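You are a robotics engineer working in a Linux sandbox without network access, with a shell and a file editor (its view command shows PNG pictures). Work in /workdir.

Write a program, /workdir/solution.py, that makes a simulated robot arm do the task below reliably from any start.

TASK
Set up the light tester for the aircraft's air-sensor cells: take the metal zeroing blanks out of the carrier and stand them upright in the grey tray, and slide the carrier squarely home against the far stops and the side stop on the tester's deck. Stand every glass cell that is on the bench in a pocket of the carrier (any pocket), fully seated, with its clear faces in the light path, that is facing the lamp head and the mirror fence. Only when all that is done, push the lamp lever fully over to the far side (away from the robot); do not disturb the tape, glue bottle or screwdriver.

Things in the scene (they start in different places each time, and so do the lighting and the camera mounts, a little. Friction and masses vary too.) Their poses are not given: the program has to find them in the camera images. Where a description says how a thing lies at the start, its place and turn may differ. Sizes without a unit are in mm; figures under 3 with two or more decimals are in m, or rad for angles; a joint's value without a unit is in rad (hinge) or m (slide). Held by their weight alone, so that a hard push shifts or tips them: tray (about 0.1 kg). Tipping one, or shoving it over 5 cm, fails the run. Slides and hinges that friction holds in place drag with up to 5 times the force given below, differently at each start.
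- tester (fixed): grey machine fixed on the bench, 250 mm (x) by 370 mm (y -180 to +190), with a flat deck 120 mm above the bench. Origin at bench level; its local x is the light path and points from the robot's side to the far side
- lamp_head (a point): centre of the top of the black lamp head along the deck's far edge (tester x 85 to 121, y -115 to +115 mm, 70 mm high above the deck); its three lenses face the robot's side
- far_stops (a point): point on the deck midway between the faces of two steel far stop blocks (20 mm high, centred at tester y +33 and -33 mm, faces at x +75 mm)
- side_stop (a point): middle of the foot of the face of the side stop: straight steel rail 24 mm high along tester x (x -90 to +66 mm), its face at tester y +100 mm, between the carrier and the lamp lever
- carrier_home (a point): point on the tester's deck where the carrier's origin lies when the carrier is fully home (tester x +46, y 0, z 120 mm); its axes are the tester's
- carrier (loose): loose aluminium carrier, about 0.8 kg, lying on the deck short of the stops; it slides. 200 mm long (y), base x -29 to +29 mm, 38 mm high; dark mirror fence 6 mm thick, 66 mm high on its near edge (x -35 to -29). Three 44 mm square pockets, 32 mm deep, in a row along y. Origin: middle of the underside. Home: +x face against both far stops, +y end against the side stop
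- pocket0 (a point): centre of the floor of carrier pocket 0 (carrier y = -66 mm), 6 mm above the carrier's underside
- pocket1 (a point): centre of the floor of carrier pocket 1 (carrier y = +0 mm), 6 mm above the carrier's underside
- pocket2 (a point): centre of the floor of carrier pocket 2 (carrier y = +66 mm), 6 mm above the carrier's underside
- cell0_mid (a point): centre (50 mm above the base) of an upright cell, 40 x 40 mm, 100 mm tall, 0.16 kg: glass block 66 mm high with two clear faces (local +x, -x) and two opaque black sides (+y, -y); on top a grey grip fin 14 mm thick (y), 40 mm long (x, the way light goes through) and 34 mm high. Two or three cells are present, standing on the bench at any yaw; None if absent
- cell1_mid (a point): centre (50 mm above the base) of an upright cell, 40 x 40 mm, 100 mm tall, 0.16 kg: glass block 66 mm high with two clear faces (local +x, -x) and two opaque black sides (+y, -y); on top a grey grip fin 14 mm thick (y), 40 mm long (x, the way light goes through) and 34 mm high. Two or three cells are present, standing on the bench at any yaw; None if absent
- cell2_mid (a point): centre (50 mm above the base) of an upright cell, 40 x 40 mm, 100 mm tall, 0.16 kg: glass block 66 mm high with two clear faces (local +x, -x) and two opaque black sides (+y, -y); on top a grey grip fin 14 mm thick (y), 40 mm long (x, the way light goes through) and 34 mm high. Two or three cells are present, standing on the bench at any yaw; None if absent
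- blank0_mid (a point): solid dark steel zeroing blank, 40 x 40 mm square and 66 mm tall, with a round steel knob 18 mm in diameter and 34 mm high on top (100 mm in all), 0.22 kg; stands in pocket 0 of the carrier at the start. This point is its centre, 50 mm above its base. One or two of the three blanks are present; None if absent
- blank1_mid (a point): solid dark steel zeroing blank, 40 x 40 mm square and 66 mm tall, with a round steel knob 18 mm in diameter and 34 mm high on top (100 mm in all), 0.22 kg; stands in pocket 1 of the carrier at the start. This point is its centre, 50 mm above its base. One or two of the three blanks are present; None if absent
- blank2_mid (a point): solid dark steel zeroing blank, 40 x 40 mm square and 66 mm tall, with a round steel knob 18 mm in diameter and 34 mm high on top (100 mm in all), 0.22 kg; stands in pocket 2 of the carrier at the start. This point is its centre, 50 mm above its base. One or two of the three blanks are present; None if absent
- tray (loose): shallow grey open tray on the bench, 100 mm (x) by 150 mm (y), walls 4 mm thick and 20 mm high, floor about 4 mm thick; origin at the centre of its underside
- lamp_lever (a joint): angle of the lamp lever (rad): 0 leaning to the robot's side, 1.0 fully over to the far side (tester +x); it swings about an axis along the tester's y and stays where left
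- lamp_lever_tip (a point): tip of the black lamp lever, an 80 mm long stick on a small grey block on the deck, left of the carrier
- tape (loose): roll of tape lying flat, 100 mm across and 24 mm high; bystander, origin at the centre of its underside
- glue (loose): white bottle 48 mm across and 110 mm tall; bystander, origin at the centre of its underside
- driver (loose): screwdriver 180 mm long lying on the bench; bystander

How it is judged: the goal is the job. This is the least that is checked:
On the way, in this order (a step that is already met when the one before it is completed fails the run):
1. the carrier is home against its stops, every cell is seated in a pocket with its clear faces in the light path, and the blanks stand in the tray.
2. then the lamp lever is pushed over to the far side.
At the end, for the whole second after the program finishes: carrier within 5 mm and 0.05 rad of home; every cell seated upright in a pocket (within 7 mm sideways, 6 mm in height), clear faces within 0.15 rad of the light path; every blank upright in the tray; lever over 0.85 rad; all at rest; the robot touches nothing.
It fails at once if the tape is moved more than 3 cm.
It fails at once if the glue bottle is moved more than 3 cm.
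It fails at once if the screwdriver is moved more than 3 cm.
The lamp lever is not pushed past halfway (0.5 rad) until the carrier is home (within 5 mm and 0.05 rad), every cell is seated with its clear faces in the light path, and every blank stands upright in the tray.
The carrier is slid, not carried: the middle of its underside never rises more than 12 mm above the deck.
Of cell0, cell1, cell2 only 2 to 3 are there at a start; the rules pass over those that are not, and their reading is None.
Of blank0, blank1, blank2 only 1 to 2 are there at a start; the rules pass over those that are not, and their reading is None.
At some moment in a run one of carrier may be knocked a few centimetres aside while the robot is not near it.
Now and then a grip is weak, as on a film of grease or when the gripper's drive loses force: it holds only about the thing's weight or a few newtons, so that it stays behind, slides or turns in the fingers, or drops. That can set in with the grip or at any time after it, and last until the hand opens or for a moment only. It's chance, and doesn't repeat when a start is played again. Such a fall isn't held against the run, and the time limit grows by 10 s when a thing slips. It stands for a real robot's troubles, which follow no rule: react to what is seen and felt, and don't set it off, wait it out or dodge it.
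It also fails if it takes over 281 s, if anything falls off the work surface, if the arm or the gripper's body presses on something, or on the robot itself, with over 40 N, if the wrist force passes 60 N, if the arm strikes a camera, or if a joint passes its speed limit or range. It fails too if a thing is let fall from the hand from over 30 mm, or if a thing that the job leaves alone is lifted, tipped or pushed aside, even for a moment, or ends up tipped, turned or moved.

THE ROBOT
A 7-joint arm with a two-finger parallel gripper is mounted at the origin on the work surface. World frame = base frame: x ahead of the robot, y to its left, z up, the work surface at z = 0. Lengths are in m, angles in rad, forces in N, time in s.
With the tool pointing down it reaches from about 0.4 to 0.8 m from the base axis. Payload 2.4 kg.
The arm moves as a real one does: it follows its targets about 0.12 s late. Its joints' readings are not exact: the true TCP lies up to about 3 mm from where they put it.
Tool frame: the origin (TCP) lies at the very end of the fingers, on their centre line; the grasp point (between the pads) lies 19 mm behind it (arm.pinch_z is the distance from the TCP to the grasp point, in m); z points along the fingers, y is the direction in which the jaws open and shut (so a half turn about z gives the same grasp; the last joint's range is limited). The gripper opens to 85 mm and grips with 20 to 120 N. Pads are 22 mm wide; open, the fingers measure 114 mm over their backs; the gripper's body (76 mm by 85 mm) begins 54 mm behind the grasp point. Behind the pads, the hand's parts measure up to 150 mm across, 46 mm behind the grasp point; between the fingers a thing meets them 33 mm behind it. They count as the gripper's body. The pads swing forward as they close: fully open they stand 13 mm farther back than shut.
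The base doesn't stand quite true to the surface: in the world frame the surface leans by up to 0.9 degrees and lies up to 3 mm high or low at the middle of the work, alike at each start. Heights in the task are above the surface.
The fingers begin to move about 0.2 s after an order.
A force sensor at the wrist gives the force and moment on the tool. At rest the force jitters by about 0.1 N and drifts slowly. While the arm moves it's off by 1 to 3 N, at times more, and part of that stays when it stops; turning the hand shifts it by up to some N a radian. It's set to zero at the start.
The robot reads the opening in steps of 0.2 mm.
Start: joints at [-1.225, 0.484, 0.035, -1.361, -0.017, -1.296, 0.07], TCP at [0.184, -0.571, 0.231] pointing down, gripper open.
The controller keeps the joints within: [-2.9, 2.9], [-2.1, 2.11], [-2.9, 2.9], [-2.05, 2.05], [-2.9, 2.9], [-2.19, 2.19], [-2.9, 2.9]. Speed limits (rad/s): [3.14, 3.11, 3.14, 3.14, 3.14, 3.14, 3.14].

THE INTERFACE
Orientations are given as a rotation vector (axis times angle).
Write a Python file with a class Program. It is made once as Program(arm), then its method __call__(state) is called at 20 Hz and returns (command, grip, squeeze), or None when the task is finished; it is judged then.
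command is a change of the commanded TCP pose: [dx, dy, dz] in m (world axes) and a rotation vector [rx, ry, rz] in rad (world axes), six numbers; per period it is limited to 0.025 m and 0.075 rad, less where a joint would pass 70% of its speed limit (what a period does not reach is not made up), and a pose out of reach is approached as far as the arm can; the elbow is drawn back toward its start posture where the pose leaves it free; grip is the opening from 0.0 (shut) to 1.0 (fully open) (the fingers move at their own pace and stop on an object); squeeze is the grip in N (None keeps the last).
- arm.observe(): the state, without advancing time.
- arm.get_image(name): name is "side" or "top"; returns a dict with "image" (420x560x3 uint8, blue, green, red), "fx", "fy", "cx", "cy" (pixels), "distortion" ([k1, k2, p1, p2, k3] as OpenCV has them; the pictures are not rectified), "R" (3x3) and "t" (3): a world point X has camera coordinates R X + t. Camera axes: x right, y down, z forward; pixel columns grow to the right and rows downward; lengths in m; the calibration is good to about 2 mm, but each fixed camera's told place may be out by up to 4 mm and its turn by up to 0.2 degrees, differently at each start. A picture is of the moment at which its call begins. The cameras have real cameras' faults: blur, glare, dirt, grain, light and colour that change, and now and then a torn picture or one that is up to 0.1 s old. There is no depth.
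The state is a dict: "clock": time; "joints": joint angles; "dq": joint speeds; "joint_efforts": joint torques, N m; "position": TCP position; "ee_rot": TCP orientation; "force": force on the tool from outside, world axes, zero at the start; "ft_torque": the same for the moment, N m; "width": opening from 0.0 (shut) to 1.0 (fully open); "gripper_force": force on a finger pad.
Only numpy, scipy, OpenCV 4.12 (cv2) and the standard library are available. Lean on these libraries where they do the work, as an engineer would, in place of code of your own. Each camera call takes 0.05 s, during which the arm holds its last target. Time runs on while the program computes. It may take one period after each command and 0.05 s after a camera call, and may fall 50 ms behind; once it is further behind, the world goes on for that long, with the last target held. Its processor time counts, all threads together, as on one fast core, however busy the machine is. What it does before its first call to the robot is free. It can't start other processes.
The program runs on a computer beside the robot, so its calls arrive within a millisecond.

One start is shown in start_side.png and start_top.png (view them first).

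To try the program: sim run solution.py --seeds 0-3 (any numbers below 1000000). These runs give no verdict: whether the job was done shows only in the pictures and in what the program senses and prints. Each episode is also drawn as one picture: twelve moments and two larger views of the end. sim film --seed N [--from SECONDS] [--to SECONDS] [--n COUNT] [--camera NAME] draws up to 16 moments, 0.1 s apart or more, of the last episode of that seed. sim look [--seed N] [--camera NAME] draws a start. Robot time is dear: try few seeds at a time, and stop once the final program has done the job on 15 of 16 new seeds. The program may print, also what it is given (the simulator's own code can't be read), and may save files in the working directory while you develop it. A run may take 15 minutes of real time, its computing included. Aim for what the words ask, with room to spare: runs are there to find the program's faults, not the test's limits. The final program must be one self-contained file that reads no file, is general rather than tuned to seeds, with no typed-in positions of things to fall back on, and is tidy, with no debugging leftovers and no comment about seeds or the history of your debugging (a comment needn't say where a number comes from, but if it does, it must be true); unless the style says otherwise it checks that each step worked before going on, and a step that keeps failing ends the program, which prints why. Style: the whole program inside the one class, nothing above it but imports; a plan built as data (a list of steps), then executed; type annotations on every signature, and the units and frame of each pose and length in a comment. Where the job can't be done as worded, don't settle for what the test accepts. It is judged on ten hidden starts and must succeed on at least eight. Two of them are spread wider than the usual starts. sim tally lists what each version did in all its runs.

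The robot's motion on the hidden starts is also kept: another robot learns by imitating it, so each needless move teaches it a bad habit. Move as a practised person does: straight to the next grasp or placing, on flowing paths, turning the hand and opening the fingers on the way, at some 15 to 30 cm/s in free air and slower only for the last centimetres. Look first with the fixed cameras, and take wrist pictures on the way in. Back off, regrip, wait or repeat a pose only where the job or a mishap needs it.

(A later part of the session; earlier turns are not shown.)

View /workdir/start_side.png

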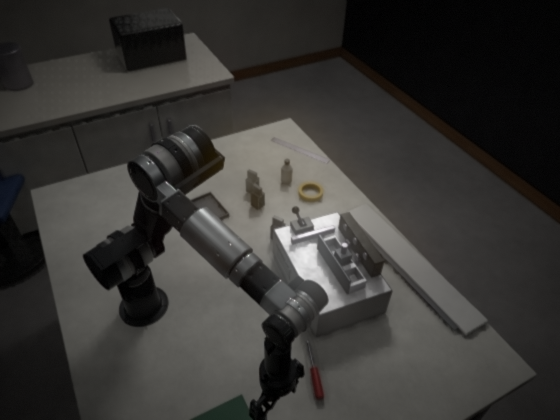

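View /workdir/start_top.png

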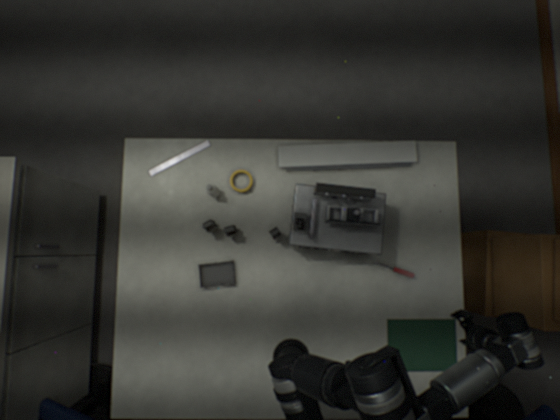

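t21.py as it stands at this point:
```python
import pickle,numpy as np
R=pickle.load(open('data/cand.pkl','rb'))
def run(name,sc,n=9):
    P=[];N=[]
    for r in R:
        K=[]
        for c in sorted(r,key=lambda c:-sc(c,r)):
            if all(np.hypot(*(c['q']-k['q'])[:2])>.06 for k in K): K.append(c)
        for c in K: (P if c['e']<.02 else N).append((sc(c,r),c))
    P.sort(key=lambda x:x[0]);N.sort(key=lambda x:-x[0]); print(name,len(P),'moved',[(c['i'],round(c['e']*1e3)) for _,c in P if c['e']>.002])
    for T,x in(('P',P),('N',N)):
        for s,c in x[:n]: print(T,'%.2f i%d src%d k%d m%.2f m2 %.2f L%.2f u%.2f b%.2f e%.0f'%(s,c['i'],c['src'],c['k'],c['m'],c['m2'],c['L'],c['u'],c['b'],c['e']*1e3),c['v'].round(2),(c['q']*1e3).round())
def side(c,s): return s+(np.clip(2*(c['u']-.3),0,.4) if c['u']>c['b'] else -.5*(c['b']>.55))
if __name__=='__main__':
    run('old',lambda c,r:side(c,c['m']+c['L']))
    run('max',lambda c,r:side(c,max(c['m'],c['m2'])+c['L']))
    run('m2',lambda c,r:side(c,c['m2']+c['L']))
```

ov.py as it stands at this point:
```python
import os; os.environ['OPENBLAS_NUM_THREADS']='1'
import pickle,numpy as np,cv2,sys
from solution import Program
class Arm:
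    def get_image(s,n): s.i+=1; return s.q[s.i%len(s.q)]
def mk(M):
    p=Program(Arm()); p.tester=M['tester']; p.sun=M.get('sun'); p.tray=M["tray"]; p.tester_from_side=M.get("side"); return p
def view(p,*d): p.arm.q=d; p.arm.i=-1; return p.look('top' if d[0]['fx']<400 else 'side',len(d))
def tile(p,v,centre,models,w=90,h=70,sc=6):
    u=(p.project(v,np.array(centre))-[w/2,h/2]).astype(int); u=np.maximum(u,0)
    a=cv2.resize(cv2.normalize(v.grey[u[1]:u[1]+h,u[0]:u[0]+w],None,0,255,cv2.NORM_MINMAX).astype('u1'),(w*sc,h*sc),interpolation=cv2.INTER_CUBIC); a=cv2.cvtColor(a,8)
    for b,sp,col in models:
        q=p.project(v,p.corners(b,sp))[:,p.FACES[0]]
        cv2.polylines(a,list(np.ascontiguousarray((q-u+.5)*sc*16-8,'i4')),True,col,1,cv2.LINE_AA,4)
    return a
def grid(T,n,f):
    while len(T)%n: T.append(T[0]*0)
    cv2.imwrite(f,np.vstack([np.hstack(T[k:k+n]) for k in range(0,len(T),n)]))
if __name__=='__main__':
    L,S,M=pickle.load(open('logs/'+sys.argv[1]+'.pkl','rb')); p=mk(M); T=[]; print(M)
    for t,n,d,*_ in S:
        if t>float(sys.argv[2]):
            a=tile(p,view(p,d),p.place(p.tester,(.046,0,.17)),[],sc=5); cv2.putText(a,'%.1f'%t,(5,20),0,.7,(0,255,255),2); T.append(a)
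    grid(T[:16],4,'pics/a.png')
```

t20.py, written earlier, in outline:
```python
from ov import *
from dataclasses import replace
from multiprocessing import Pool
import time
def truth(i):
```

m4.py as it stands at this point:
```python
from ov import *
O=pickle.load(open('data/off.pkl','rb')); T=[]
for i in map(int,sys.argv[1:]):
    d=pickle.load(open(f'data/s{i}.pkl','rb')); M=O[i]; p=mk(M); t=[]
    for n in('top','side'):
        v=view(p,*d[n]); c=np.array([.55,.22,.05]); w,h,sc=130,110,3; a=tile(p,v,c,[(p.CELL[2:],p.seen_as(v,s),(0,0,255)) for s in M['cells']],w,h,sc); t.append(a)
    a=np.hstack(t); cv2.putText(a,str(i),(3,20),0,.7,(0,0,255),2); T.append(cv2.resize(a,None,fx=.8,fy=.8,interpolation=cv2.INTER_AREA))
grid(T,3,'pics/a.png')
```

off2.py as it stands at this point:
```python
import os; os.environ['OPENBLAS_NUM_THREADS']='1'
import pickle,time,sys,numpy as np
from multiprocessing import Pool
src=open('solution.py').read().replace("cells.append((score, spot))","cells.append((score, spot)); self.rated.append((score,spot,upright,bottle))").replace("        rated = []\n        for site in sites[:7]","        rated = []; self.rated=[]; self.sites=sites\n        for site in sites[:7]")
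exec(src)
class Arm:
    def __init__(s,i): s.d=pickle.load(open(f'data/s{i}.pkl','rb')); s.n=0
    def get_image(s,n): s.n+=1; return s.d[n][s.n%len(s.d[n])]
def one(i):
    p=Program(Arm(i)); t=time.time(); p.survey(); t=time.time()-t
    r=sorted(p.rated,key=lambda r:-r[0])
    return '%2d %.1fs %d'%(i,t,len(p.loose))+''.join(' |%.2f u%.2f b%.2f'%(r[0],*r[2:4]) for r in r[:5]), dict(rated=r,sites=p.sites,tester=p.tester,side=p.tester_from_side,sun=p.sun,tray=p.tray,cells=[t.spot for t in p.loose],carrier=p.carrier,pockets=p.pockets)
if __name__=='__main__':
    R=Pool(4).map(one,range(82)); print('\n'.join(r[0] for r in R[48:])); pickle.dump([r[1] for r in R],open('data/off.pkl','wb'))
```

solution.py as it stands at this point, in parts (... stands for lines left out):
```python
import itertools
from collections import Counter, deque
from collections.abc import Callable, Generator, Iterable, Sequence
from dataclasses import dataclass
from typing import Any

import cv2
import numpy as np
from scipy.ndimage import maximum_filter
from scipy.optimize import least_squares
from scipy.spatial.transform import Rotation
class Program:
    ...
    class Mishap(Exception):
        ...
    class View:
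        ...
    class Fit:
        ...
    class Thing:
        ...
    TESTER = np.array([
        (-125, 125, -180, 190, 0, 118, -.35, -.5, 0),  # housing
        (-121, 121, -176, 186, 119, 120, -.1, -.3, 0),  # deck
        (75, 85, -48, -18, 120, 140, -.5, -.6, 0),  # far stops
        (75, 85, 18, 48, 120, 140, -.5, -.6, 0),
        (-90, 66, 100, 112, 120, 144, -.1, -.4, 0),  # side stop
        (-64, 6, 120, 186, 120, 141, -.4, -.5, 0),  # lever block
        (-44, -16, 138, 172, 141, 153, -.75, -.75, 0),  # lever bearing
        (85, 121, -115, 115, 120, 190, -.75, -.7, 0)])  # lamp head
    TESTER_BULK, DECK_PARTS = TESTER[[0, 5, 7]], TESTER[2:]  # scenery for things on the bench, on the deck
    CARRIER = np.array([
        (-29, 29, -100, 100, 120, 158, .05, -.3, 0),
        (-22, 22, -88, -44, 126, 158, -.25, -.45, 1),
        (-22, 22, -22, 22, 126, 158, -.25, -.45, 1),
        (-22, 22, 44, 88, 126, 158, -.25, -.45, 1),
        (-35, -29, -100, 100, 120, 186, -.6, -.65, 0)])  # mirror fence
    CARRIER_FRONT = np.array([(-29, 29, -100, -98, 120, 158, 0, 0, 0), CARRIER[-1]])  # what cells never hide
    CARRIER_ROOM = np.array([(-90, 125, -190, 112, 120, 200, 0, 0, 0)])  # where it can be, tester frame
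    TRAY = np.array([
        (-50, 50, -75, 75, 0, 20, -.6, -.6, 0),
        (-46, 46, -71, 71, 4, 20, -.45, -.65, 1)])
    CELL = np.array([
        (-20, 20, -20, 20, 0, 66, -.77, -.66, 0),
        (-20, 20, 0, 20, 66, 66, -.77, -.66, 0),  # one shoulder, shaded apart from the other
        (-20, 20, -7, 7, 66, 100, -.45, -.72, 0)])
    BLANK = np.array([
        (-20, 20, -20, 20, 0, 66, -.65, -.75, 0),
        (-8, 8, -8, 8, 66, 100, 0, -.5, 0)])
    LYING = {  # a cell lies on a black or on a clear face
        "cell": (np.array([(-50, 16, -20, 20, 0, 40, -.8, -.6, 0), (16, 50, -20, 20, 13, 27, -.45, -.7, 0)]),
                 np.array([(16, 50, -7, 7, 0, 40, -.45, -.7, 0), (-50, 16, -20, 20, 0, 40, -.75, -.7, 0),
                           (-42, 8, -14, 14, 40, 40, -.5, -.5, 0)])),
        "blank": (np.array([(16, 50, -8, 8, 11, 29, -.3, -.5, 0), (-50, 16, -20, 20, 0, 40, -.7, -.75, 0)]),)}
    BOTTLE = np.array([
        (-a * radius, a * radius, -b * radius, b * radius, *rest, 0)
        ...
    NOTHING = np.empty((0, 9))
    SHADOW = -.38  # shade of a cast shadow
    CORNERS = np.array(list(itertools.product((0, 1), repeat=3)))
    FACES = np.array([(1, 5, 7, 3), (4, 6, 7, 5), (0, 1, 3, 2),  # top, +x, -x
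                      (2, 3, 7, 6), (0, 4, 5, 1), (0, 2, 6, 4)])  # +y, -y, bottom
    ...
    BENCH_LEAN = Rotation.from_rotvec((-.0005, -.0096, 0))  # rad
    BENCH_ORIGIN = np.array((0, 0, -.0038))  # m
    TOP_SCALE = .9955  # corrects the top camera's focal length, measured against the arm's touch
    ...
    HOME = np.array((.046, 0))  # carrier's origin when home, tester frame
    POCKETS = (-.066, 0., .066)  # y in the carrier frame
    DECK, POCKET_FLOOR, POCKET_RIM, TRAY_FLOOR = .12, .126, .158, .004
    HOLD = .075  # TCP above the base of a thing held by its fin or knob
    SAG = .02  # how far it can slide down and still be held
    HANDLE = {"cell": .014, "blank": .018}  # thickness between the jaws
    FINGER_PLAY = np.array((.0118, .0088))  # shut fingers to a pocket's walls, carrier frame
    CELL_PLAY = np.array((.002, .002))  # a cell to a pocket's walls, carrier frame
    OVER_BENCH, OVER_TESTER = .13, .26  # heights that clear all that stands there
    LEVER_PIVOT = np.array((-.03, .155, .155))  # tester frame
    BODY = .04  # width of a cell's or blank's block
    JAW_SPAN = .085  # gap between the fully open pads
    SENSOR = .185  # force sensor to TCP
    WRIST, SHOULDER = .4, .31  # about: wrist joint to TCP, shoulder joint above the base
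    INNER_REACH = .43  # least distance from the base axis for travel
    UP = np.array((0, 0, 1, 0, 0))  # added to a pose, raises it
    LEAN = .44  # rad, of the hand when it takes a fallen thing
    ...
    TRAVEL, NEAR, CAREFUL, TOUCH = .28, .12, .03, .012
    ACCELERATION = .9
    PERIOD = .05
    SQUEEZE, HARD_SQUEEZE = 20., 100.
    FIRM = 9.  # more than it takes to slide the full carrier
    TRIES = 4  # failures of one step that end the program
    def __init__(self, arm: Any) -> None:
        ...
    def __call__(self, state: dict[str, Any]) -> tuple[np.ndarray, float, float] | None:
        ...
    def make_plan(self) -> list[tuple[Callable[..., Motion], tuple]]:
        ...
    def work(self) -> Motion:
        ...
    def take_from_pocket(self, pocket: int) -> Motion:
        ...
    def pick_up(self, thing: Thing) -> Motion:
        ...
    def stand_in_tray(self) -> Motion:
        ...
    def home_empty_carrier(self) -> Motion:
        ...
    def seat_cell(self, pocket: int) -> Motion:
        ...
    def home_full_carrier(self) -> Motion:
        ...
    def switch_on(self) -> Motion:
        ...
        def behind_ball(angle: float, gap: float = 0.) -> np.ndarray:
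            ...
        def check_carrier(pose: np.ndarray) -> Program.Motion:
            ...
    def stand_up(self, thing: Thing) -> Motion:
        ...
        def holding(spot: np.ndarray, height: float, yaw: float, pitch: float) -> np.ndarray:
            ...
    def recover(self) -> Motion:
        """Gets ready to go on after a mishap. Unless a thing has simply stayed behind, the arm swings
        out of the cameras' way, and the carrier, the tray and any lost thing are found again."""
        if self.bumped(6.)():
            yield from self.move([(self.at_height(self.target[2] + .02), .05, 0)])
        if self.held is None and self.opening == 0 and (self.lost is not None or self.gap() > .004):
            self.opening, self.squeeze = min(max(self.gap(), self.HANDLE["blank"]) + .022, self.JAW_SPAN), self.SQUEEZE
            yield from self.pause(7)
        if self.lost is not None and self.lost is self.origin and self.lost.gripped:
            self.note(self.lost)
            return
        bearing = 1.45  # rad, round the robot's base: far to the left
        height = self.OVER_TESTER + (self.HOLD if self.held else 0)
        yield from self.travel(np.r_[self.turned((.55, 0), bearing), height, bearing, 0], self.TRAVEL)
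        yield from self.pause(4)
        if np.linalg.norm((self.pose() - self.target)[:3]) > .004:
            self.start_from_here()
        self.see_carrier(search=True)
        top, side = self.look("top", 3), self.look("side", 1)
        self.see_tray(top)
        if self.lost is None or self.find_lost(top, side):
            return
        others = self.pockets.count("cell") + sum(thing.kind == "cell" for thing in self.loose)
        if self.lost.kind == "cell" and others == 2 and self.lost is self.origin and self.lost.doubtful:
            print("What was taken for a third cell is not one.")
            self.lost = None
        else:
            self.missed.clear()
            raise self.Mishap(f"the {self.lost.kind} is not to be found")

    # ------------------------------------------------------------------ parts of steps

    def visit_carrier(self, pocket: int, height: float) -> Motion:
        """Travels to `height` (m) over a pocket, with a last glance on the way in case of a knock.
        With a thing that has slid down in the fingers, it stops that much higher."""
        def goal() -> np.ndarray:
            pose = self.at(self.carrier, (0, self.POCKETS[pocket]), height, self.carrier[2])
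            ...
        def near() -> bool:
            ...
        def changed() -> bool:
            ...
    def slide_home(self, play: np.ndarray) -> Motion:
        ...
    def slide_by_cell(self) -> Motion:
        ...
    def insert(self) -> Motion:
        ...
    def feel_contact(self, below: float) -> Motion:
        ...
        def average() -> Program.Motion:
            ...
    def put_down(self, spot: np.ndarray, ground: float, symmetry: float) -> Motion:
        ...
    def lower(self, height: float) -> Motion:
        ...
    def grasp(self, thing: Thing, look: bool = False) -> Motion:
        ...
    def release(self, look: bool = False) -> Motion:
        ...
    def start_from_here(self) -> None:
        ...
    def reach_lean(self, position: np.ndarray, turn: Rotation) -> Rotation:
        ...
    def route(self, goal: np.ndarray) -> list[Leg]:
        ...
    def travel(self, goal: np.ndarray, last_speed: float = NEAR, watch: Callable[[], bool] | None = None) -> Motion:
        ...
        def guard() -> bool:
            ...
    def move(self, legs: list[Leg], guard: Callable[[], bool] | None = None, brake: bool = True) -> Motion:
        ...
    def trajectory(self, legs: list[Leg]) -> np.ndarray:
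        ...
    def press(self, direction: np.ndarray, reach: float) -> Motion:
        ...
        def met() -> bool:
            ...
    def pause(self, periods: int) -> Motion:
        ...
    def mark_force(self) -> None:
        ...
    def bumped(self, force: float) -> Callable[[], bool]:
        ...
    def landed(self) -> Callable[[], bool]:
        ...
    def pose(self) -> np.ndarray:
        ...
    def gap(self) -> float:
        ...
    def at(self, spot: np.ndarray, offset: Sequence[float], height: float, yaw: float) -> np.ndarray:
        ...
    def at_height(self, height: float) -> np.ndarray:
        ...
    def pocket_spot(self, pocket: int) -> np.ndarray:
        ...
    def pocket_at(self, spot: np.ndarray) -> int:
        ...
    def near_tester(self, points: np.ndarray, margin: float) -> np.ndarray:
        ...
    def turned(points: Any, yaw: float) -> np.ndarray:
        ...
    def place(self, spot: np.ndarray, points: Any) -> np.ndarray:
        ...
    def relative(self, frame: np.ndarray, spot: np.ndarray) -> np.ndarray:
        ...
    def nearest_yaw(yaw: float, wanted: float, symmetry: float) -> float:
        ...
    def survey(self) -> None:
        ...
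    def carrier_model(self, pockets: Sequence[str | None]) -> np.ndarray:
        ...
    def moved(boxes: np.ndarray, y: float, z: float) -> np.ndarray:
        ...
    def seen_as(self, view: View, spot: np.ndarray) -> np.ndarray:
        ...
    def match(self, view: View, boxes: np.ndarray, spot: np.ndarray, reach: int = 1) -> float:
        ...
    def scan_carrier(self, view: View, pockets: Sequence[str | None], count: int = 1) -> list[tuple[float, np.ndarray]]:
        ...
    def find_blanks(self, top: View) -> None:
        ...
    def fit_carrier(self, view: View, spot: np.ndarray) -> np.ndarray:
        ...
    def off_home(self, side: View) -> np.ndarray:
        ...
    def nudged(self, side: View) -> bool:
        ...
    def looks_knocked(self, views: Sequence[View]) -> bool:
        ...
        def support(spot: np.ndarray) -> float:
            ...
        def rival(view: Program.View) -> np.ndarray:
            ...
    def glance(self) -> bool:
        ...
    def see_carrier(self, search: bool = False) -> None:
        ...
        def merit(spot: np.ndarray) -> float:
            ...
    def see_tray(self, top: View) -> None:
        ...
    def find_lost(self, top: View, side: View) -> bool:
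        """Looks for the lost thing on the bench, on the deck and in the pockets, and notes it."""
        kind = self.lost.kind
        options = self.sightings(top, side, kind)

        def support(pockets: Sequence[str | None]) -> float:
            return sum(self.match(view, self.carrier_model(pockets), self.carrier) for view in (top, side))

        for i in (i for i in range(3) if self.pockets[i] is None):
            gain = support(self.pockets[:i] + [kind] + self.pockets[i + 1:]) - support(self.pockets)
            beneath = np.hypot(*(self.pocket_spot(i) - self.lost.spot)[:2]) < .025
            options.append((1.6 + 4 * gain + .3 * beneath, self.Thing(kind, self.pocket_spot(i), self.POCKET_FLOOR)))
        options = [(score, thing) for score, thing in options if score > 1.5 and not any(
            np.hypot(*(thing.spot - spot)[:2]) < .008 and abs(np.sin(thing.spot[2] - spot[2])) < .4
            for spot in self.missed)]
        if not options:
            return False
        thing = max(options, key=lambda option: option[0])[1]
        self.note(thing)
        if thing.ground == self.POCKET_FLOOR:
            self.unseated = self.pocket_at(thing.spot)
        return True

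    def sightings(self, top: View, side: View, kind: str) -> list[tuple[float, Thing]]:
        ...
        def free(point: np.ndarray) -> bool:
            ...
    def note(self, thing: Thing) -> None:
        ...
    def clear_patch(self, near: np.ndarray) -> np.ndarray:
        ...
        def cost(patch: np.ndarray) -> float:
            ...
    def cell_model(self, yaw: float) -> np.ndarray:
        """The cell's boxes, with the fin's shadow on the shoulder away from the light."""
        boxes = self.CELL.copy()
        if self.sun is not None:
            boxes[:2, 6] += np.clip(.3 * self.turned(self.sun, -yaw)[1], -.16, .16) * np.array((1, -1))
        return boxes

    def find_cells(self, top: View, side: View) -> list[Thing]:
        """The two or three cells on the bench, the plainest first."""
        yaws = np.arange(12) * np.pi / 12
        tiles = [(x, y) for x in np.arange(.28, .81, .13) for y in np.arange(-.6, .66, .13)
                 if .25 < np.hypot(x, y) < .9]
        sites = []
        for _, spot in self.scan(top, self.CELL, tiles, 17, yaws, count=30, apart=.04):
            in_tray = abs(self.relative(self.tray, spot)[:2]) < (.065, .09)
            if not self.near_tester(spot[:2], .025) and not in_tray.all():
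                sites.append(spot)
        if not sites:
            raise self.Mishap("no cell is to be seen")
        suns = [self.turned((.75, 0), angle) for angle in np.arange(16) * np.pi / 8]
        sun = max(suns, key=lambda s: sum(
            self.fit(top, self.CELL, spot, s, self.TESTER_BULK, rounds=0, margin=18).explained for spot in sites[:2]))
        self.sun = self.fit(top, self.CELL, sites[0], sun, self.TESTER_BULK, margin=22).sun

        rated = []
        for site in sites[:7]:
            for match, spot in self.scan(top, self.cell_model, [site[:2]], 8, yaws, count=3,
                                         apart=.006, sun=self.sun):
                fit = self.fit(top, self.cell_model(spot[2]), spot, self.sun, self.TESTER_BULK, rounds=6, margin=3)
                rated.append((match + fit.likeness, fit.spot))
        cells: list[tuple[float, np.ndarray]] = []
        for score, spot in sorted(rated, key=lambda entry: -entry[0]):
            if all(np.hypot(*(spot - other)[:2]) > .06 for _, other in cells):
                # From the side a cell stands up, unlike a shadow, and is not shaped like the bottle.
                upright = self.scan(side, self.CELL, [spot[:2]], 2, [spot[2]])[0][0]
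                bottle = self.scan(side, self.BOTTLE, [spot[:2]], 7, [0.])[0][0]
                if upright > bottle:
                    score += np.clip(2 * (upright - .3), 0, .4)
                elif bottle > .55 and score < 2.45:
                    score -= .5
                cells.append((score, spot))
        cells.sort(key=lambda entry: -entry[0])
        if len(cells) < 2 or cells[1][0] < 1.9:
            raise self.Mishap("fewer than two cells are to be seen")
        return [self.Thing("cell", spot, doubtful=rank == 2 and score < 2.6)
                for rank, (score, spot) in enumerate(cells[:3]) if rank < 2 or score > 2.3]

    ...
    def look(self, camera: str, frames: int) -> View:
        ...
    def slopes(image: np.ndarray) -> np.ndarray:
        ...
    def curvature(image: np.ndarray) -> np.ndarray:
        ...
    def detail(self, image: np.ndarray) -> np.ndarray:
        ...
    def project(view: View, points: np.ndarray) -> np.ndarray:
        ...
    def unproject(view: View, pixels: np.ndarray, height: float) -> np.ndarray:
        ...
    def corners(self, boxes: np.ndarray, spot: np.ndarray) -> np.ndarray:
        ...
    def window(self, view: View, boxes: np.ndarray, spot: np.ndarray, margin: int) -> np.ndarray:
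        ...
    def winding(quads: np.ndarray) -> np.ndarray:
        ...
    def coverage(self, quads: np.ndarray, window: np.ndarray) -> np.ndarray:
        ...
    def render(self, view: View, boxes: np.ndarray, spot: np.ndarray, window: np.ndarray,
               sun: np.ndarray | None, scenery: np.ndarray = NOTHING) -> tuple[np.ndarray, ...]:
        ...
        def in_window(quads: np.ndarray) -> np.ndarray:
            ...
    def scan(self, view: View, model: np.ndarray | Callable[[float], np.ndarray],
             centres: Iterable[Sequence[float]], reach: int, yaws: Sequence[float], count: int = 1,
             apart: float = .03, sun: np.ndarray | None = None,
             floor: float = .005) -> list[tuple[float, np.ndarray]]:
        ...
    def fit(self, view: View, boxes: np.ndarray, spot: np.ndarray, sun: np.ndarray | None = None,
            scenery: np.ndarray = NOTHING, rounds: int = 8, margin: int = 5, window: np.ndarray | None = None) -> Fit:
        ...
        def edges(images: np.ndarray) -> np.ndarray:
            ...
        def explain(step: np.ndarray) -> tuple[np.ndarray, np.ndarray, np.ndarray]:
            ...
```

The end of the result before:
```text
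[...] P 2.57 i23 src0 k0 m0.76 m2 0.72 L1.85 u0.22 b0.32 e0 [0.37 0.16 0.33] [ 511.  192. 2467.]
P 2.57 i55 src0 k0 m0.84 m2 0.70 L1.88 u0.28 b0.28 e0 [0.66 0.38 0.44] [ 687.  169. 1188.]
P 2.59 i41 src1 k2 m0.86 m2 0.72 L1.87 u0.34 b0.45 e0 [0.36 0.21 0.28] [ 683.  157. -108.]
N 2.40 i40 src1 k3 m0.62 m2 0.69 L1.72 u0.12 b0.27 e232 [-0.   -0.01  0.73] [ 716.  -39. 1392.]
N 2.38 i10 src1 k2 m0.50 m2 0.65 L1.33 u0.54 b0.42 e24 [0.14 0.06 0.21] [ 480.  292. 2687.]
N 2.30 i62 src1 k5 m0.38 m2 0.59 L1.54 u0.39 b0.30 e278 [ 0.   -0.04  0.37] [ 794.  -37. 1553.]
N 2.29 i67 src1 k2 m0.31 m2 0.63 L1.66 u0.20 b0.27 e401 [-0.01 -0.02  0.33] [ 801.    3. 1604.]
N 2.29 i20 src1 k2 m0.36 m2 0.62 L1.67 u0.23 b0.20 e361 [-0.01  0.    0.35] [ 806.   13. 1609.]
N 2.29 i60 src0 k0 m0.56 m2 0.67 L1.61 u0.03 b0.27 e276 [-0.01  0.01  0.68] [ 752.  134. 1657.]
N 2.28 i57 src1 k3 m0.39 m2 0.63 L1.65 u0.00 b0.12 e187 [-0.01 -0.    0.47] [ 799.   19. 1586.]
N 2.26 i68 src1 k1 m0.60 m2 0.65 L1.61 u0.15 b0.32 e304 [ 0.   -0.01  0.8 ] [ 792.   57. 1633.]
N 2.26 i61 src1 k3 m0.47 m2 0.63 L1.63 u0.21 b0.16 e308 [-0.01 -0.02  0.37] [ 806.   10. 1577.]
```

```bash
cd /workdir && cat > t22.py <<'E'
from t21 import *
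for c in R[49]:
    if c['q'][0]<.56 and c['q'][1]<.3: print(c['src'],c['k'],(c['q']*1e3).round(),round(c['m'],2),round(c['m2'],2),round(c['L'],2),c['v'].round(2),round(c['u'],2))
print(sorted((round(float(min(c['v'][0],c['v'][2])),2),c['i']) for r in R for c in r if c['e']<.0005 and c['src']==0)[:16])
sh=lambda c:min(c['v'][0],c['v'][2])
run('max+sh',lambda c,r:side(c,max(c['m'],c['m2'])+c['L']+4*min(sh(c)-.12,0)))
run('mean+sh',lambda c,r:side(c,(c['m']+c['m2'])/2+c['L']+4*min(sh(c)-.12,0)))
E
python3 t22.py
```

```text
0 0 [ 488.  261. 1046.] 0.58 0.62 1.36 [0.37 0.05 0.41] 0.42
0 0 [ 515.  250. 1149.] 0.56 0.53 1.47 [0.03 0.03 0.39] 0.11
0 0 [493. 270. 953.] 0.49 0.52 1.18 [0.31 0.05 0.45] 0.41
1 2 [ 488.  261. 1046.] 0.58 0.62 1.36 [0.37 0.05 0.41] 0.42
[(0.08, 73), (0.09, 80), (0.1, 10), (0.11, 16), (0.11, 39), (0.12, 27), (0.15, 0), (0.15, 45), (0.16, 32), (0.18, 70), (0.2, 0), (0.2, 0), (0.2, 10), (0.2, 54), (0.22, 7), (0.22, 70)]
max+sh 194 moved []
P 2.26 i54 src0 k0 m0.57 m2 0.62 L1.53 u0.36 b0.26 e0 [ 0.2  -0.02  0.42] [549. 149. 460.]
P 2.48 i9 src1 k1 m0.59 m2 0.75 L1.73 u0.24 b0.38 e0 [0.3  0.01 0.67] [ 632.  121. 2061.]
P 2.49 i20 src0 k0 m0.69 m2 0.69 L1.80 u0.28 b0.31 e0 [0.37 0.16 0.47] [549. 267. 235.]
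P 2.52 i80 src0 k0 m0.74 m2 0.64 L1.89 u0.30 b0.31 e0 [ 0.09 -0.01  0.51] [531.  77. -26.]
P 2.55 i71 src0 k0 m0.63 m2 0.60 L1.52 u0.68 b0.43 e0 [0.42 0.32 0.51] [ 678.  220. 2336.]
P 2.56 i73 src0 k0 m0.68 m2 0.70 L1.80 u0.41 b0.39 e0 [0.08 0.   0.71] [ 545.  139. 1078.]
P 2.60 i57 src0 k0 m0.79 m2 0.85 L1.76 u0.31 b0.32 e0 [0.45 0.01 0.27] [ 445.  132. 2000.]
P 2.61 i23 src0 k0 m0.76 m2 0.72 L1.85 u0.22 b0.32 e0 [0.37 0.16 0.33] [ 511.  192. 2467.]
P 2.67 i56 src1 k1 m0.73 m2 0.73 L1.54 u0.76 b0.54 e0 [0.37 0.31 0.84] [ 621.  295. 2702.]
N 2.38 i10 src1 k2 m0.50 m2 0.65 L1.33 u0.54 b0.42 e24 [0.14 0.06 0.21] [ 480.  292. 2687.]
N 2.22 i49 src0 k0 m0.58 m2 0.62 L1.36 u0.42 b0.31 e29 [0.37 0.05 0.41] [ 488.  261. 1046.]
N 2.16 i63 src0 k0 m0.72 m2 0.56 L1.44 u0.13 b0.23 e185 [0.12 0.13 0.28] [ 751.  362. 2347.]
N 2.12 i20 src0 k0 m0.55 m2 0.37 L1.74 u0.17 b0.12 e145 [0.08 0.07 0.09] [ 662.  176. 1345.]
N 2.11 i81 src0 k0 m0.66 m2 0.45 L1.45 u0.19 b0.32 e63 [0.23 0.26 0.28] [ 600.  200. 1738.]
N 2.10 i31 src0 k0 m0.70 m2 0.44 L1.40 u0.11 b0.23 e188 [0.22 0.21 0.28] [ 729.  357. 2109.]
N 2.09 i50 src0 k0 m0.47 m2 0.43 L1.35 u0.44 b0.37 e273 [0.15 0.13 0.22] [ 687.  -10. 1806.]
N 2.07 i65 src0 k0 m0.54 m2 0.31 L1.63 u0.05 b0.13 e142 [0.18 0.13 0.09] [ 611.   97. 1684.]
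N 2.05 i59 src0 k0 m0.57 m2 0.47 L1.48 u0.17 b0.24 e61 [0.32 0.34 0.28] [519. 163. -75.]
mean+sh 194 moved []
P 2.23 i54 src0 k0 m0.57 m2 0.62 L1.53 u0.36 b0.26 e0 [ 0.2  -0.02  0.42] [549. 149. 460.]
P 2.40 i9 src1 k1 m0.59 m2 0.75 L1.73 u0.24 b0.38 e0 [0.3  0.01 0.67] [ 632.  121. 2061.]
P 2.47 i80 src0 k0 m0.74 m2 0.64 L1.89 u0.30 b0.31 e0 [ 0.09 -0.01  0.51] [531.  77. -26.]
P 2.49 i20 src0 k0 m0.69 m2 0.69 L1.80 u0.28 b0.31 e0 [0.37 0.16 0.47] [549. 267. 235.]
P 2.53 i71 src0 k0 m0.63 m2 0.60 L1.52 u0.68 b0.43 e0 [0.42 0.32 0.51] [ 678.  220. 2336.]
P 2.55 i73 src0 k0 m0.68 m2 0.70 L1.80 u0.41 b0.39 e0 [0.08 0.   0.71] [ 545.  139. 1078.]
P 2.57 i57 src0 k0 m0.79 m2 0.85 L1.76 u0.31 b0.32 e0 [0.45 0.01 0.27] [ 445.  132. 2000.]
P 2.59 i23 src0 k0 m0.76 m2 0.72 L1.85 u0.22 b0.32 e0 [0.37 0.16 0.33] [ 511.  192. 2467.]
P 2.64 i49 src0 k0 m0.90 m2 0.65 L1.87 u0.22 b0.30 e0 [0.39 0.23 0.33] [ 666.  234. 2635.]
N 2.32 i10 src0 k0 m0.54 m2 0.65 L1.33 u0.53 b0.42 e25 [0.14 0.06 0.22] [ 477.  294. 2827.]
N 2.20 i49 src0 k0 m0.58 m2 0.62 L1.36 u0.42 b0.31 e29 [0.37 0.05 0.41] [ 488.  261. 1046.]
N 2.08 i63 src0 k0 m0.72 m2 0.56 L1.44 u0.13 b0.23 e185 [0.12 0.13 0.28] [ 751.  362. 2347.]
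N 2.08 i50 src0 k0 m0.47 m2 0.43 L1.35 u0.44 b0.37 e273 [0.15 0.13 0.22] [ 687.  -10. 1806.]
N 2.05 i20 src0 k0 m0.44 m2 0.42 L1.81 u0.15 b0.12 e115 [0.09 0.06 0.07] [ 628.  183. 1385.]
N 2.01 i31 src1 k4 m0.64 m2 0.53 L1.42 u0.10 b0.25 e188 [0.27 0.23 0.2 ] [728. 355. 484.]
N 2.00 i81 src0 k0 m0.66 m2 0.45 L1.45 u0.19 b0.32 e63 [0.23 0.26 0.28] [ 600.  200. 1738.]
N 2.00 i59 src0 k0 m0.57 m2 0.47 L1.48 u0.17 b0.24 e61 [0.32 0.34 0.28] [519. 163. -75.]
N 2.00 i76 src0 k0 m0.57 m2 0.50 L1.46 u0.06 b0.21 e64 [0.2  0.17 0.19] [ 509.  305. 1654.]
```

```bash
cd /workdir && cat > t22.py <<'E'
from t21 import *
for c in R[49]:
    if np.hypot(*(c['q'][:2]-(.488,.261)))<.015: c['e']=np.hypot(*(c['q'][:2]-(.488,.261)))
sh=lambda c:min(c['v'][0],c['v'][2])
st=lambda c:sh(c)-c['v'][1]
for w in 2,3:
  run('w%d'%w,lambda c,r:side(c,(c['m']+c['m2'])/2+c['L']+4*min(sh(c)-.12,0)+w*np.clip(st(c),0,.15)),7)
from ov import *
O=pickle.load(open('data/off_v1.pkl','rb')); T=[]
for i,S in((10,[(494,312,2539),(480,292,2687)]),(49,[(488,261,1046)]),(54,[(549,149,460)]),(71,[(678,220,2336)])):
    d=pickle.load(open(f'data/s{i}.pkl','rb')); p=mk(O[i]); S=np.array(S)/1e3
    for n in 'top','side':
        v=view(p,*d[n])
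        for m in [],[(p.CELL[[0,2]],p.seen_as(v,s),c) for s,c in zip(S,((0,0,255),(0,255,0)))]: T.append(tile(p,v,np.r_[p.seen_as(v,S[0])[:2],.06],m,40,40,8))
grid(T,4,'pics/a.png')
E
python3 t22.py
```

View /workdir/pics/a.png

```text
w2 195 moved []
P 2.50 i49 src0 k0 m0.58 m2 0.62 L1.36 u0.42 b0.31 e0 [0.37 0.05 0.41] [ 488.  261. 1046.]
P 2.53 i54 src0 k0 m0.57 m2 0.62 L1.53 u0.36 b0.26 e0 [ 0.2  -0.02  0.42] [549. 149. 460.]
P 2.67 i80 src0 k0 m0.74 m2 0.64 L1.89 u0.30 b0.31 e0 [ 0.09 -0.01  0.51] [531.  77. -26.]
P 2.70 i9 src1 k1 m0.59 m2 0.75 L1.73 u0.24 b0.38 e0 [0.3  0.01 0.67] [ 632.  121. 2061.]
P 2.71 i73 src0 k0 m0.68 m2 0.70 L1.80 u0.41 b0.39 e0 [0.08 0.   0.71] [ 545.  139. 1078.]
P 2.73 i71 src0 k0 m0.63 m2 0.60 L1.52 u0.68 b0.43 e0 [0.42 0.32 0.51] [ 678.  220. 2336.]
P 2.76 i12 src0 k0 m0.81 m2 0.57 L1.67 u0.79 b0.51 e0 [0.37 0.29 0.25] [532. 431.   0.]
N 2.50 i10 src0 k0 m0.54 m2 0.65 L1.33 u0.53 b0.42 e25 [0.14 0.06 0.22] [ 477.  294. 2827.]
N 2.10 i50 src0 k0 m0.47 m2 0.43 L1.35 u0.44 b0.37 e273 [0.15 0.13 0.22] [ 687.  -10. 1806.]
N 2.08 i63 src0 k0 m0.72 m2 0.56 L1.44 u0.13 b0.23 e185 [0.12 0.13 0.28] [ 751.  362. 2347.]
N 2.08 i20 src0 k0 m0.44 m2 0.42 L1.81 u0.15 b0.12 e115 [0.09 0.06 0.07] [ 628.  183. 1385.]
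N 2.04 i76 src0 k0 m0.57 m2 0.50 L1.46 u0.06 b0.21 e64 [0.2  0.17 0.19] [ 509.  305. 1654.]
N 2.02 i3 src0 k0 m0.65 m2 0.49 L1.40 u0.09 b0.34 e143 [0.21 0.18 0.32] [ 754.  328. 1873.]
N 2.01 i31 src1 k4 m0.64 m2 0.53 L1.42 u0.10 b0.25 e188 [0.27 0.23 0.2 ] [728. 355. 484.]
w3 195 moved []
P 2.65 i49 src0 k0 m0.58 m2 0.62 L1.36 u0.42 b0.31 e0 [0.37 0.05 0.41] [ 488.  261. 1046.]
P 2.68 i54 src0 k0 m0.57 m2 0.62 L1.53 u0.36 b0.26 e0 [ 0.2  -0.02  0.42] [549. 149. 460.]
P 2.76 i12 src0 k0 m0.81 m2 0.57 L1.67 u0.79 b0.51 e0 [0.37 0.29 0.25] [532. 431.   0.]
P 2.77 i80 src0 k0 m0.74 m2 0.64 L1.89 u0.30 b0.31 e0 [ 0.09 -0.01  0.51] [531.  77. -26.]
P 2.78 i73 src0 k0 m0.68 m2 0.70 L1.80 u0.41 b0.39 e0 [0.08 0.   0.71] [ 545.  139. 1078.]
P 2.82 i13 src0 k0 m0.89 m2 0.76 L1.88 u0.11 b0.33 e0 [0.78 0.25 0.28] [487. 205. 221.]
P 2.83 i55 src0 k0 m0.84 m2 0.70 L1.88 u0.28 b0.28 e0 [0.66 0.38 0.44] [ 687.  169. 1188.]
N 2.59 i10 src0 k0 m0.54 m2 0.65 L1.33 u0.53 b0.42 e25 [0.14 0.06 0.22] [ 477.  294. 2827.]
N 2.12 i50 src0 k0 m0.47 m2 0.43 L1.35 u0.44 b0.37 e273 [0.15 0.13 0.22] [ 687.  -10. 1806.]
N 2.09 i20 src0 k0 m0.44 m2 0.42 L1.81 u0.15 b0.12 e115 [0.09 0.06 0.07] [ 628.  183. 1385.]
N 2.08 i63 src0 k0 m0.72 m2 0.56 L1.44 u0.13 b0.23 e185 [0.12 0.13 0.28] [ 751.  362. 2347.]
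N 2.06 i76 src0 k0 m0.57 m2 0.50 L1.46 u0.06 b0.21 e64 [0.2  0.17 0.19] [ 509.  305. 1654.]
N 2.05 i3 src0 k0 m0.65 m2 0.49 L1.40 u0.09 b0.34 e143 [0.21 0.18 0.32] [ 754.  328. 1873.]
N 2.02 i24 src0 k0 m0.55 m2 0.58 L1.22 u0.26 b0.24 e733 [0.19 0.11 0.76] [ 327. -488. -147.]
```

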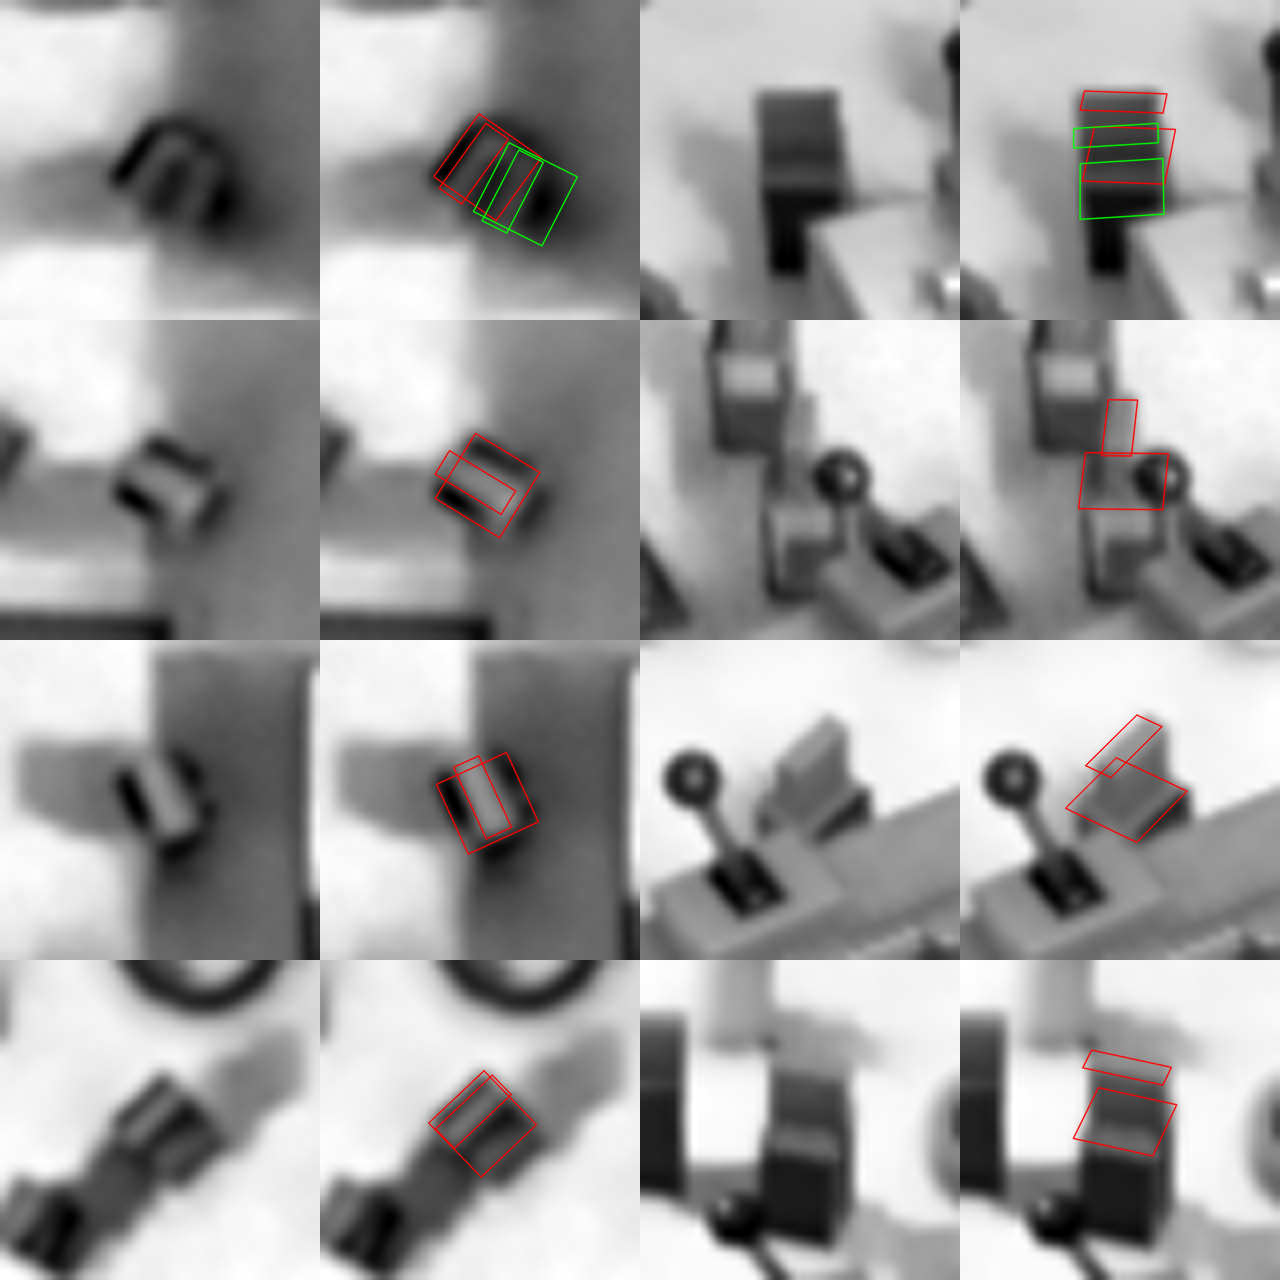

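```bash
cd /workdir && cat > t23.py <<'E'
from t20 import *
import t20
from collections import Counter
R=pickle.load(open('data/cand.pkl','rb')); A=[];B=[]
for i,r in enumerate(R):
    T=truth(i)
    if i==49: T[2]=np.array([.488,.261])
    for c in T:
        A.append(min([k for k,s in enumerate(O[i]['sites']) if np.hypot(*(s[:2]-c))<.03]+[99]))
        B.append(min([x['k'] for x in r if x['src']==1 and np.hypot(*(x['q'][:2]-c))<.03]+[99]))
print(sorted(Counter(A).items()),sorted(Counter(B).items()),sorted(Counter(map(min,A,B)).items()),sep='\n')
E
python3 t23.py
```

```text
[(0, 82), (1, 78), (2, 34), (3, 1), (4, 1)]
[(0, 82), (1, 80), (2, 32), (3, 2)]
[(0, 105), (1, 72), (2, 19)]
```

```bash
cd /workdir && python3 - <<'E'
exec(open('ed.py').read())
rep('from dataclasses import dataclass','from dataclasses import dataclass, replace')
rep('''    BLANK = np.array([''','''    STRIPED_CELL = np.array([  # as it looks once broad shadows are evened out: a light fin, dark shoulders
        (-20, 20, -20, 20, 0, 66, -.4, -.25, 0),
        (-20, 20, -7, 7, 66, 100, 0, -.35, 0)])
    BLANK = np.array([''')
rep('''        sites = []
        for _, spot in self.scan(top, self.CELL, tiles, 17, yaws, count=30, apart=.04):''','''        # Measured against the surroundings, darkness leaves out the tester's broad shadow.
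        disc = cv2.getStructuringElement(cv2.MORPH_ELLIPSE, (15, 15))
        surroundings = cv2.morphologyEx(cv2.GaussianBlur(top.grey, (0, 0), .7), cv2.MORPH_CLOSE, disc)
        darkness = np.log((surroundings + 10) / (top.grey + 10))
        sites = []
        for _, spot in self.scan(replace(top, detail=self.detail(-darkness)), self.STRIPED_CELL, tiles, 17, yaws,
                                 count=40, apart=.03):''')
rep('''        for site in sites[:7]:
            for match, spot in self.scan(top, self.cell_model, [site[:2]], 8, yaws, count=3,
                                         apart=.006, sun=self.sun):
                fit = self.fit(top, self.cell_model(spot[2]), spot, self.sun, self.TESTER_BULK, rounds=6, margin=3)
                rated.append((match + fit.likeness, fit.spot))
''','''        for site in sites[:6]:
            found = self.scan(top, self.cell_model, [site[:2]], 8, yaws, count=3, apart=.006, sun=self.sun)
            for spot in [site] + [spot for _, spot in found]:
                model = self.cell_model(spot[2])
                fit = self.fit(top, model, spot, self.sun, self.TESTER_BULK, rounds=6, margin=3)
                match = self.scan(top, model, [fit.spot[:2]], 1, [fit.spot[2]], sun=self.sun)[0][0]
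                rated.append((match + fit.likeness, fit.spot))
''')
between('''                # From the side a cell stands up''','''        cells.sort(key''','''                cells.append((score + self.cell_signs(top, side, darkness, spot), spot))
''')
rep('''    def find_cells(''','''    def cell_signs(self, top: View, side: View, darkness: np.ndarray, spot: np.ndarray) -> float:
        """Evidence, for or against, that what is seen at `spot` is a cell. `darkness` is the top
        view's, against each pixel's surroundings."""
        # Both shoulders are dark, and darker than the fin between them. The points are in m, cell frame.
        lines = [[(x, y, z) for x in (-.012, 0, .012)] for y, z in ((-.014, .066), (0, .1), (.014, .066))]
        pixels = self.project(top, self.place(spot, lines)).astype(np.float32)
        right, fin, left = cv2.remap(darkness, pixels, None, cv2.INTER_LINEAR).mean(1)
        shoulder = min(left, right)
        evidence = 4 * min(shoulder - .12, 0) + 2 * np.clip(shoulder - fin, 0, .15)
        # From the side a cell stands up, unlike a shadow, and is not shaped like the bottle.
        upright = self.scan(side, self.CELL, [spot[:2]], 2, [spot[2]])[0][0]
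        bottle = self.scan(side, self.BOTTLE, [spot[:2]], 7, [0.])[0][0]
        if upright > bottle:
            return float(evidence + np.clip(2 * (upright - .3), 0, .4))
        return float(evidence - .5 * (bottle > .55))

    def find_cells(''')
rep('rank < 2 or score > 2.3]','rank < 2 or score > 2.33]')
between('''        if self.lost is None or self.find_lost(top, side):''','''    # ------------------------------------------------------------------ parts of steps''','''        if self.lost is None:
            return
        doubtful = self.lost.doubtful
        if not (doubtful and len(self.missed) > 1) and self.find_lost(top, side):
            return
        self.missed.clear()
        if not doubtful:
            raise self.Mishap(f"the {self.lost.kind} is not to be found")
        print("What was taken for a third cell is not one.")
        self.lost = None

''')
rep('''        self.note(thing)
        if thing.ground == self.POCKET_FLOOR:''','''        thing.doubtful = self.lost.doubtful
        self.note(thing)
        if thing.ground == self.POCKET_FLOOR:''')
save()
E
cat > off3.py <<'E'
import os; os.environ['OPENBLAS_NUM_THREADS']='1'
import pickle,time,sys,numpy as np
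from multiprocessing import Pool
exec(open('solution.py').read().replace("        if len(cells) < 2 or","        self.rated=cells\n        if len(cells) < 2 or"))
from t20 import truth,O
class Arm:
    def __init__(s,i,n): s.d=pickle.load(open(f'data/s{i}.pkl','rb')); s.n=n
    def get_image(s,n): s.n+=1; return s.d[n][s.n%len(s.d[n])]
def one(i):
    p=Program(Arm(i,0)); t=time.time(); p.survey(); t=time.time()-t; T=truth(i)
    if i==49: T[2]=np.array([.488,.261])
    e=[min(np.hypot(*(s[:2]-c)) for c in T) for _,s in p.rated]
    dy=max(min(abs(np.sin(x.spot[2]-c[2]))+ (np.hypot(*(x.spot-c)[:2])>.02) for c in O[i]['cells']) for x in p.loose)
    return i,t,len(p.loose)-len(T),min(a for (a,_),x in zip(p.rated,e) if x<.02),max([0]+[a for (a,_),x in zip(p.rated,e) if x>=.02]),max(x for x in e if x<.02),dy
R=Pool(4).map(one,range(82)); print('time',np.mean([r[1] for r in R]),'count errors',[r[0] for r in R if r[2]])
print('weak',[(r[0],round(r[3],2)) for r in sorted(R,key=lambda r:r[3])[:6]]); print('false',[(r[0],round(r[4],2)) for r in sorted(R,key=lambda r:-r[4])[:6]]); print('moved',[(r[0],round(r[5]*1e3,1),round(r[6],2)) for r in R if r[5]>.0012 or r[6]>.06])
E
python3 off3.py; awk 'length>120' solution.py
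```

```text
time 2.131344082878857 count errors [49]
weak [(10, 2.51), (54, 2.55), (9, 2.62), (73, 2.7), (80, 2.73), (71, 2.75)]
false [(40, 2.46), (63, 2.23), (3, 2.13), (31, 2.12), (81, 2.11), (12, 2.03)]
moved [(32, np.float64(1.9), np.float64(0.02)), (67, np.float64(1.5), np.float64(0.07))]
```

```bash
cd /workdir && cat > t24.py <<'E'
exec(open('off3.py').read().split('def one')[0])
for i in 49,40,63:
    p=Program(Arm(i,0)); f=p.cell_signs
    def g(t,s,d,q): r=f(t,s,d,q); print('  signs',round(r,2),(q*1e3).round()); return r
    p.cell_signs=g; p.survey(); print(i,p.sun.round(2),O[i]['sun'].round(2),[(round(float(a),2),(s*1e3).round().tolist()) for a,s in p.rated])
E
python3 t24.py; python3 m4.py 40 63 49
```

View /workdir/pics/a.png

```text
  signs 0.19 [ 666.  234. 2636.]
  signs 0.7 [ 512.  374. 1005.]
  signs -0.39 [ 516.  252. 1191.]
  signs -0.48 [824.  43.  15.]
  signs -0.5 [ 802.  -32. 1570.]
  signs -0.31 [495. 470.  29.]
49 [-0.08  0.77] [-0.09  0.81] [(3.27, [512.0, 374.0, 1005.0]), (2.96, [666.0, 234.0, 2636.0]), (1.7, [516.0, 252.0, 1191.0]), (1.51, [495.0, 470.0, 29.0]), (1.5, [824.0, 43.0, 15.0]), (1.42, [802.0, -32.0, 1570.0])]
  signs 0.48 [ 644.  182. 1153.]
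  signs 0.55 [398. 284.  73.]
  signs 0.4 [460. 449.   8.]
  signs 0.0 [ 695.  -36. 1393.]
  signs -0.46 [ 800.   -2. 1696.]
40 [ 0.19 -0.68] [ 0.19 -0.68] [(3.21, [398.0, 284.0, 73.0]), (3.19, [644.0, 182.0, 1153.0]), (3.0, [460.0, 449.0, 8.0]), (2.46, [695.0, -36.0, 1393.0]), (1.3, [800.0, -2.0, 1696.0])]
  signs 0.7 [ 442.  208. 1246.]
  signs 0.7 [610. 229. 310.]
  signs 0.58 [ 567.  380. 1354.]
  signs 0.0 [ 737. -247. 1376.]
  signs 0.09 [ 787.    3. 1491.]
  signs -0.43 [824.  52. 100.]
  signs 0.0 [  648.  -188. 12748.]
63 [0.43 0.64] [0.27 0.7 ] [(3.48, [442.0, 208.0, 1246.0]), (3.43, [610.0, 229.0, 310.0]), (3.2, [567.0, 380.0, 1354.0]), (2.23, [737.0, -247.0, 1376.0]), (2.2, [787.0, 3.0, 1491.0]), (1.47, [824.0, 52.0, 100.0]), (1.29, [648.0, -188.0, 12748.0])]
```

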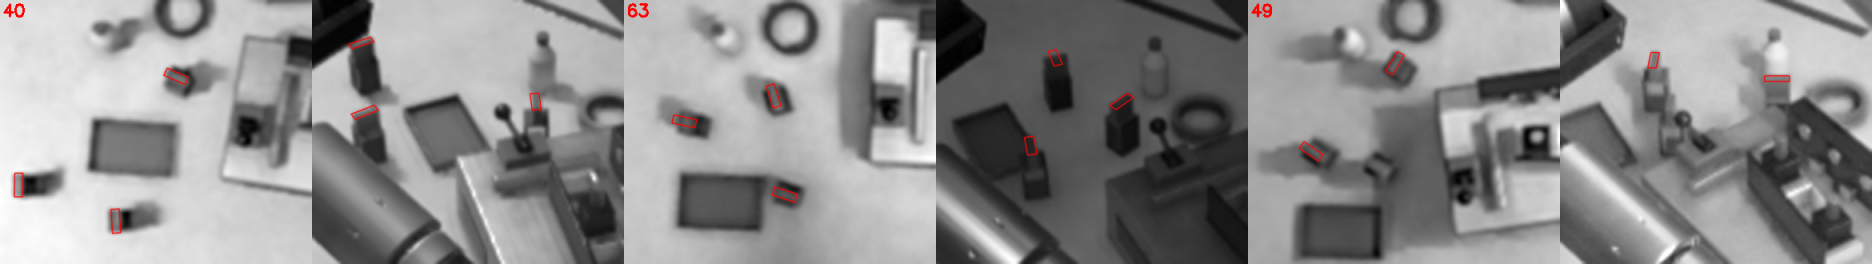

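```bash
cd /workdir && python3 - <<'E'
exec(open('ed.py').read())
between('''        """The two or three cells on the bench, the plainest first."""''','''        if len(cells) < 2 or''','''        """The two or three cells on the bench, the plainest first."""
        def on_bare_bench(spot: np.ndarray) -> bool:
            pixel = self.project(top, np.r_[spot[:2], .066]).astype(int)
            hidden = self.render(top, self.TESTER_BULK, self.tester, np.r_[pixel, pixel + 2], None)[2].any()
            in_tray = (abs(self.relative(self.tray, spot)[:2]) < (.065, .09)).all()
            return not (hidden or in_tray or self.near_tester(spot[:2], .025))

        # Measured against the surroundings, darkness leaves out the tester's broad shadow.
        disc = cv2.getStructuringElement(cv2.MORPH_ELLIPSE, (15, 15))
        surroundings = cv2.morphologyEx(cv2.GaussianBlur(top.grey, (0, 0), .7), cv2.MORPH_CLOSE, disc)
        darkness = np.log((surroundings + 10) / (top.grey + 10))
        yaws = np.arange(12) * np.pi / 12
        tiles = [(x, y) for x in np.arange(.28, .81, .13) for y in np.arange(-.6, .66, .13)
                 if .25 < np.hypot(x, y) < .9]
        found = self.scan(replace(top, detail=self.detail(-darkness)), self.STRIPED_CELL, tiles, 17, yaws, count=40)
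        sites = [spot for _, spot in found if on_bare_bench(spot)][:6]
        if not sites:
            raise self.Mishap("no cell is to be seen")
        suns = [self.turned((.75, 0), angle) for angle in np.arange(16) * np.pi / 8]
        sun = max(suns, key=lambda s: sum(
            self.fit(top, self.CELL, spot, s, self.TESTER_BULK, rounds=0, margin=18).explained for spot in sites[:2]))
        self.sun = self.fit(top, self.CELL, sites[0], sun, self.TESTER_BULK, margin=22).sun

        rated = []
        for site in sites:
            found = self.scan(top, self.cell_model, [site[:2]], 8, yaws, count=3, apart=.006, sun=self.sun)
            for spot in [site] + [spot for _, spot in found]:
                model = self.cell_model(spot[2])
                fit = self.fit(top, model, spot, self.sun, self.TESTER_BULK, rounds=6, margin=3)
                if on_bare_bench(fit.spot):
                    match = self.scan(top, model, [fit.spot[:2]], 1, [fit.spot[2]], sun=self.sun)[0][0]
                    rated.append((match + fit.likeness + self.cell_signs(top, side, darkness, fit.spot), fit.spot))
        cells: list[tuple[float, np.ndarray]] = []
        for score, spot in sorted(rated, key=lambda entry: -entry[0]):
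            if all(np.hypot(*(spot - other)[:2]) > .06 for _, other in cells):
                cells.append((score, spot))
''')
save()
E
python3 off3.py; awk 'length>120' solution.py
```

```text
time 2.2750504569309515 count errors []
weak [(49, 2.48), (10, 2.51), (54, 2.55), (9, 2.62), (73, 2.7), (80, 2.73)]
false [(63, 2.2), (31, 2.12), (81, 2.11), (3, 2.1), (12, 2.03), (42, 1.98)]
moved [(32, np.float64(1.9), np.float64(0.02)), (49, np.float64(0.1), np.float64(1.03)), (67, np.float64(1.5), np.float64(0.07))]
```

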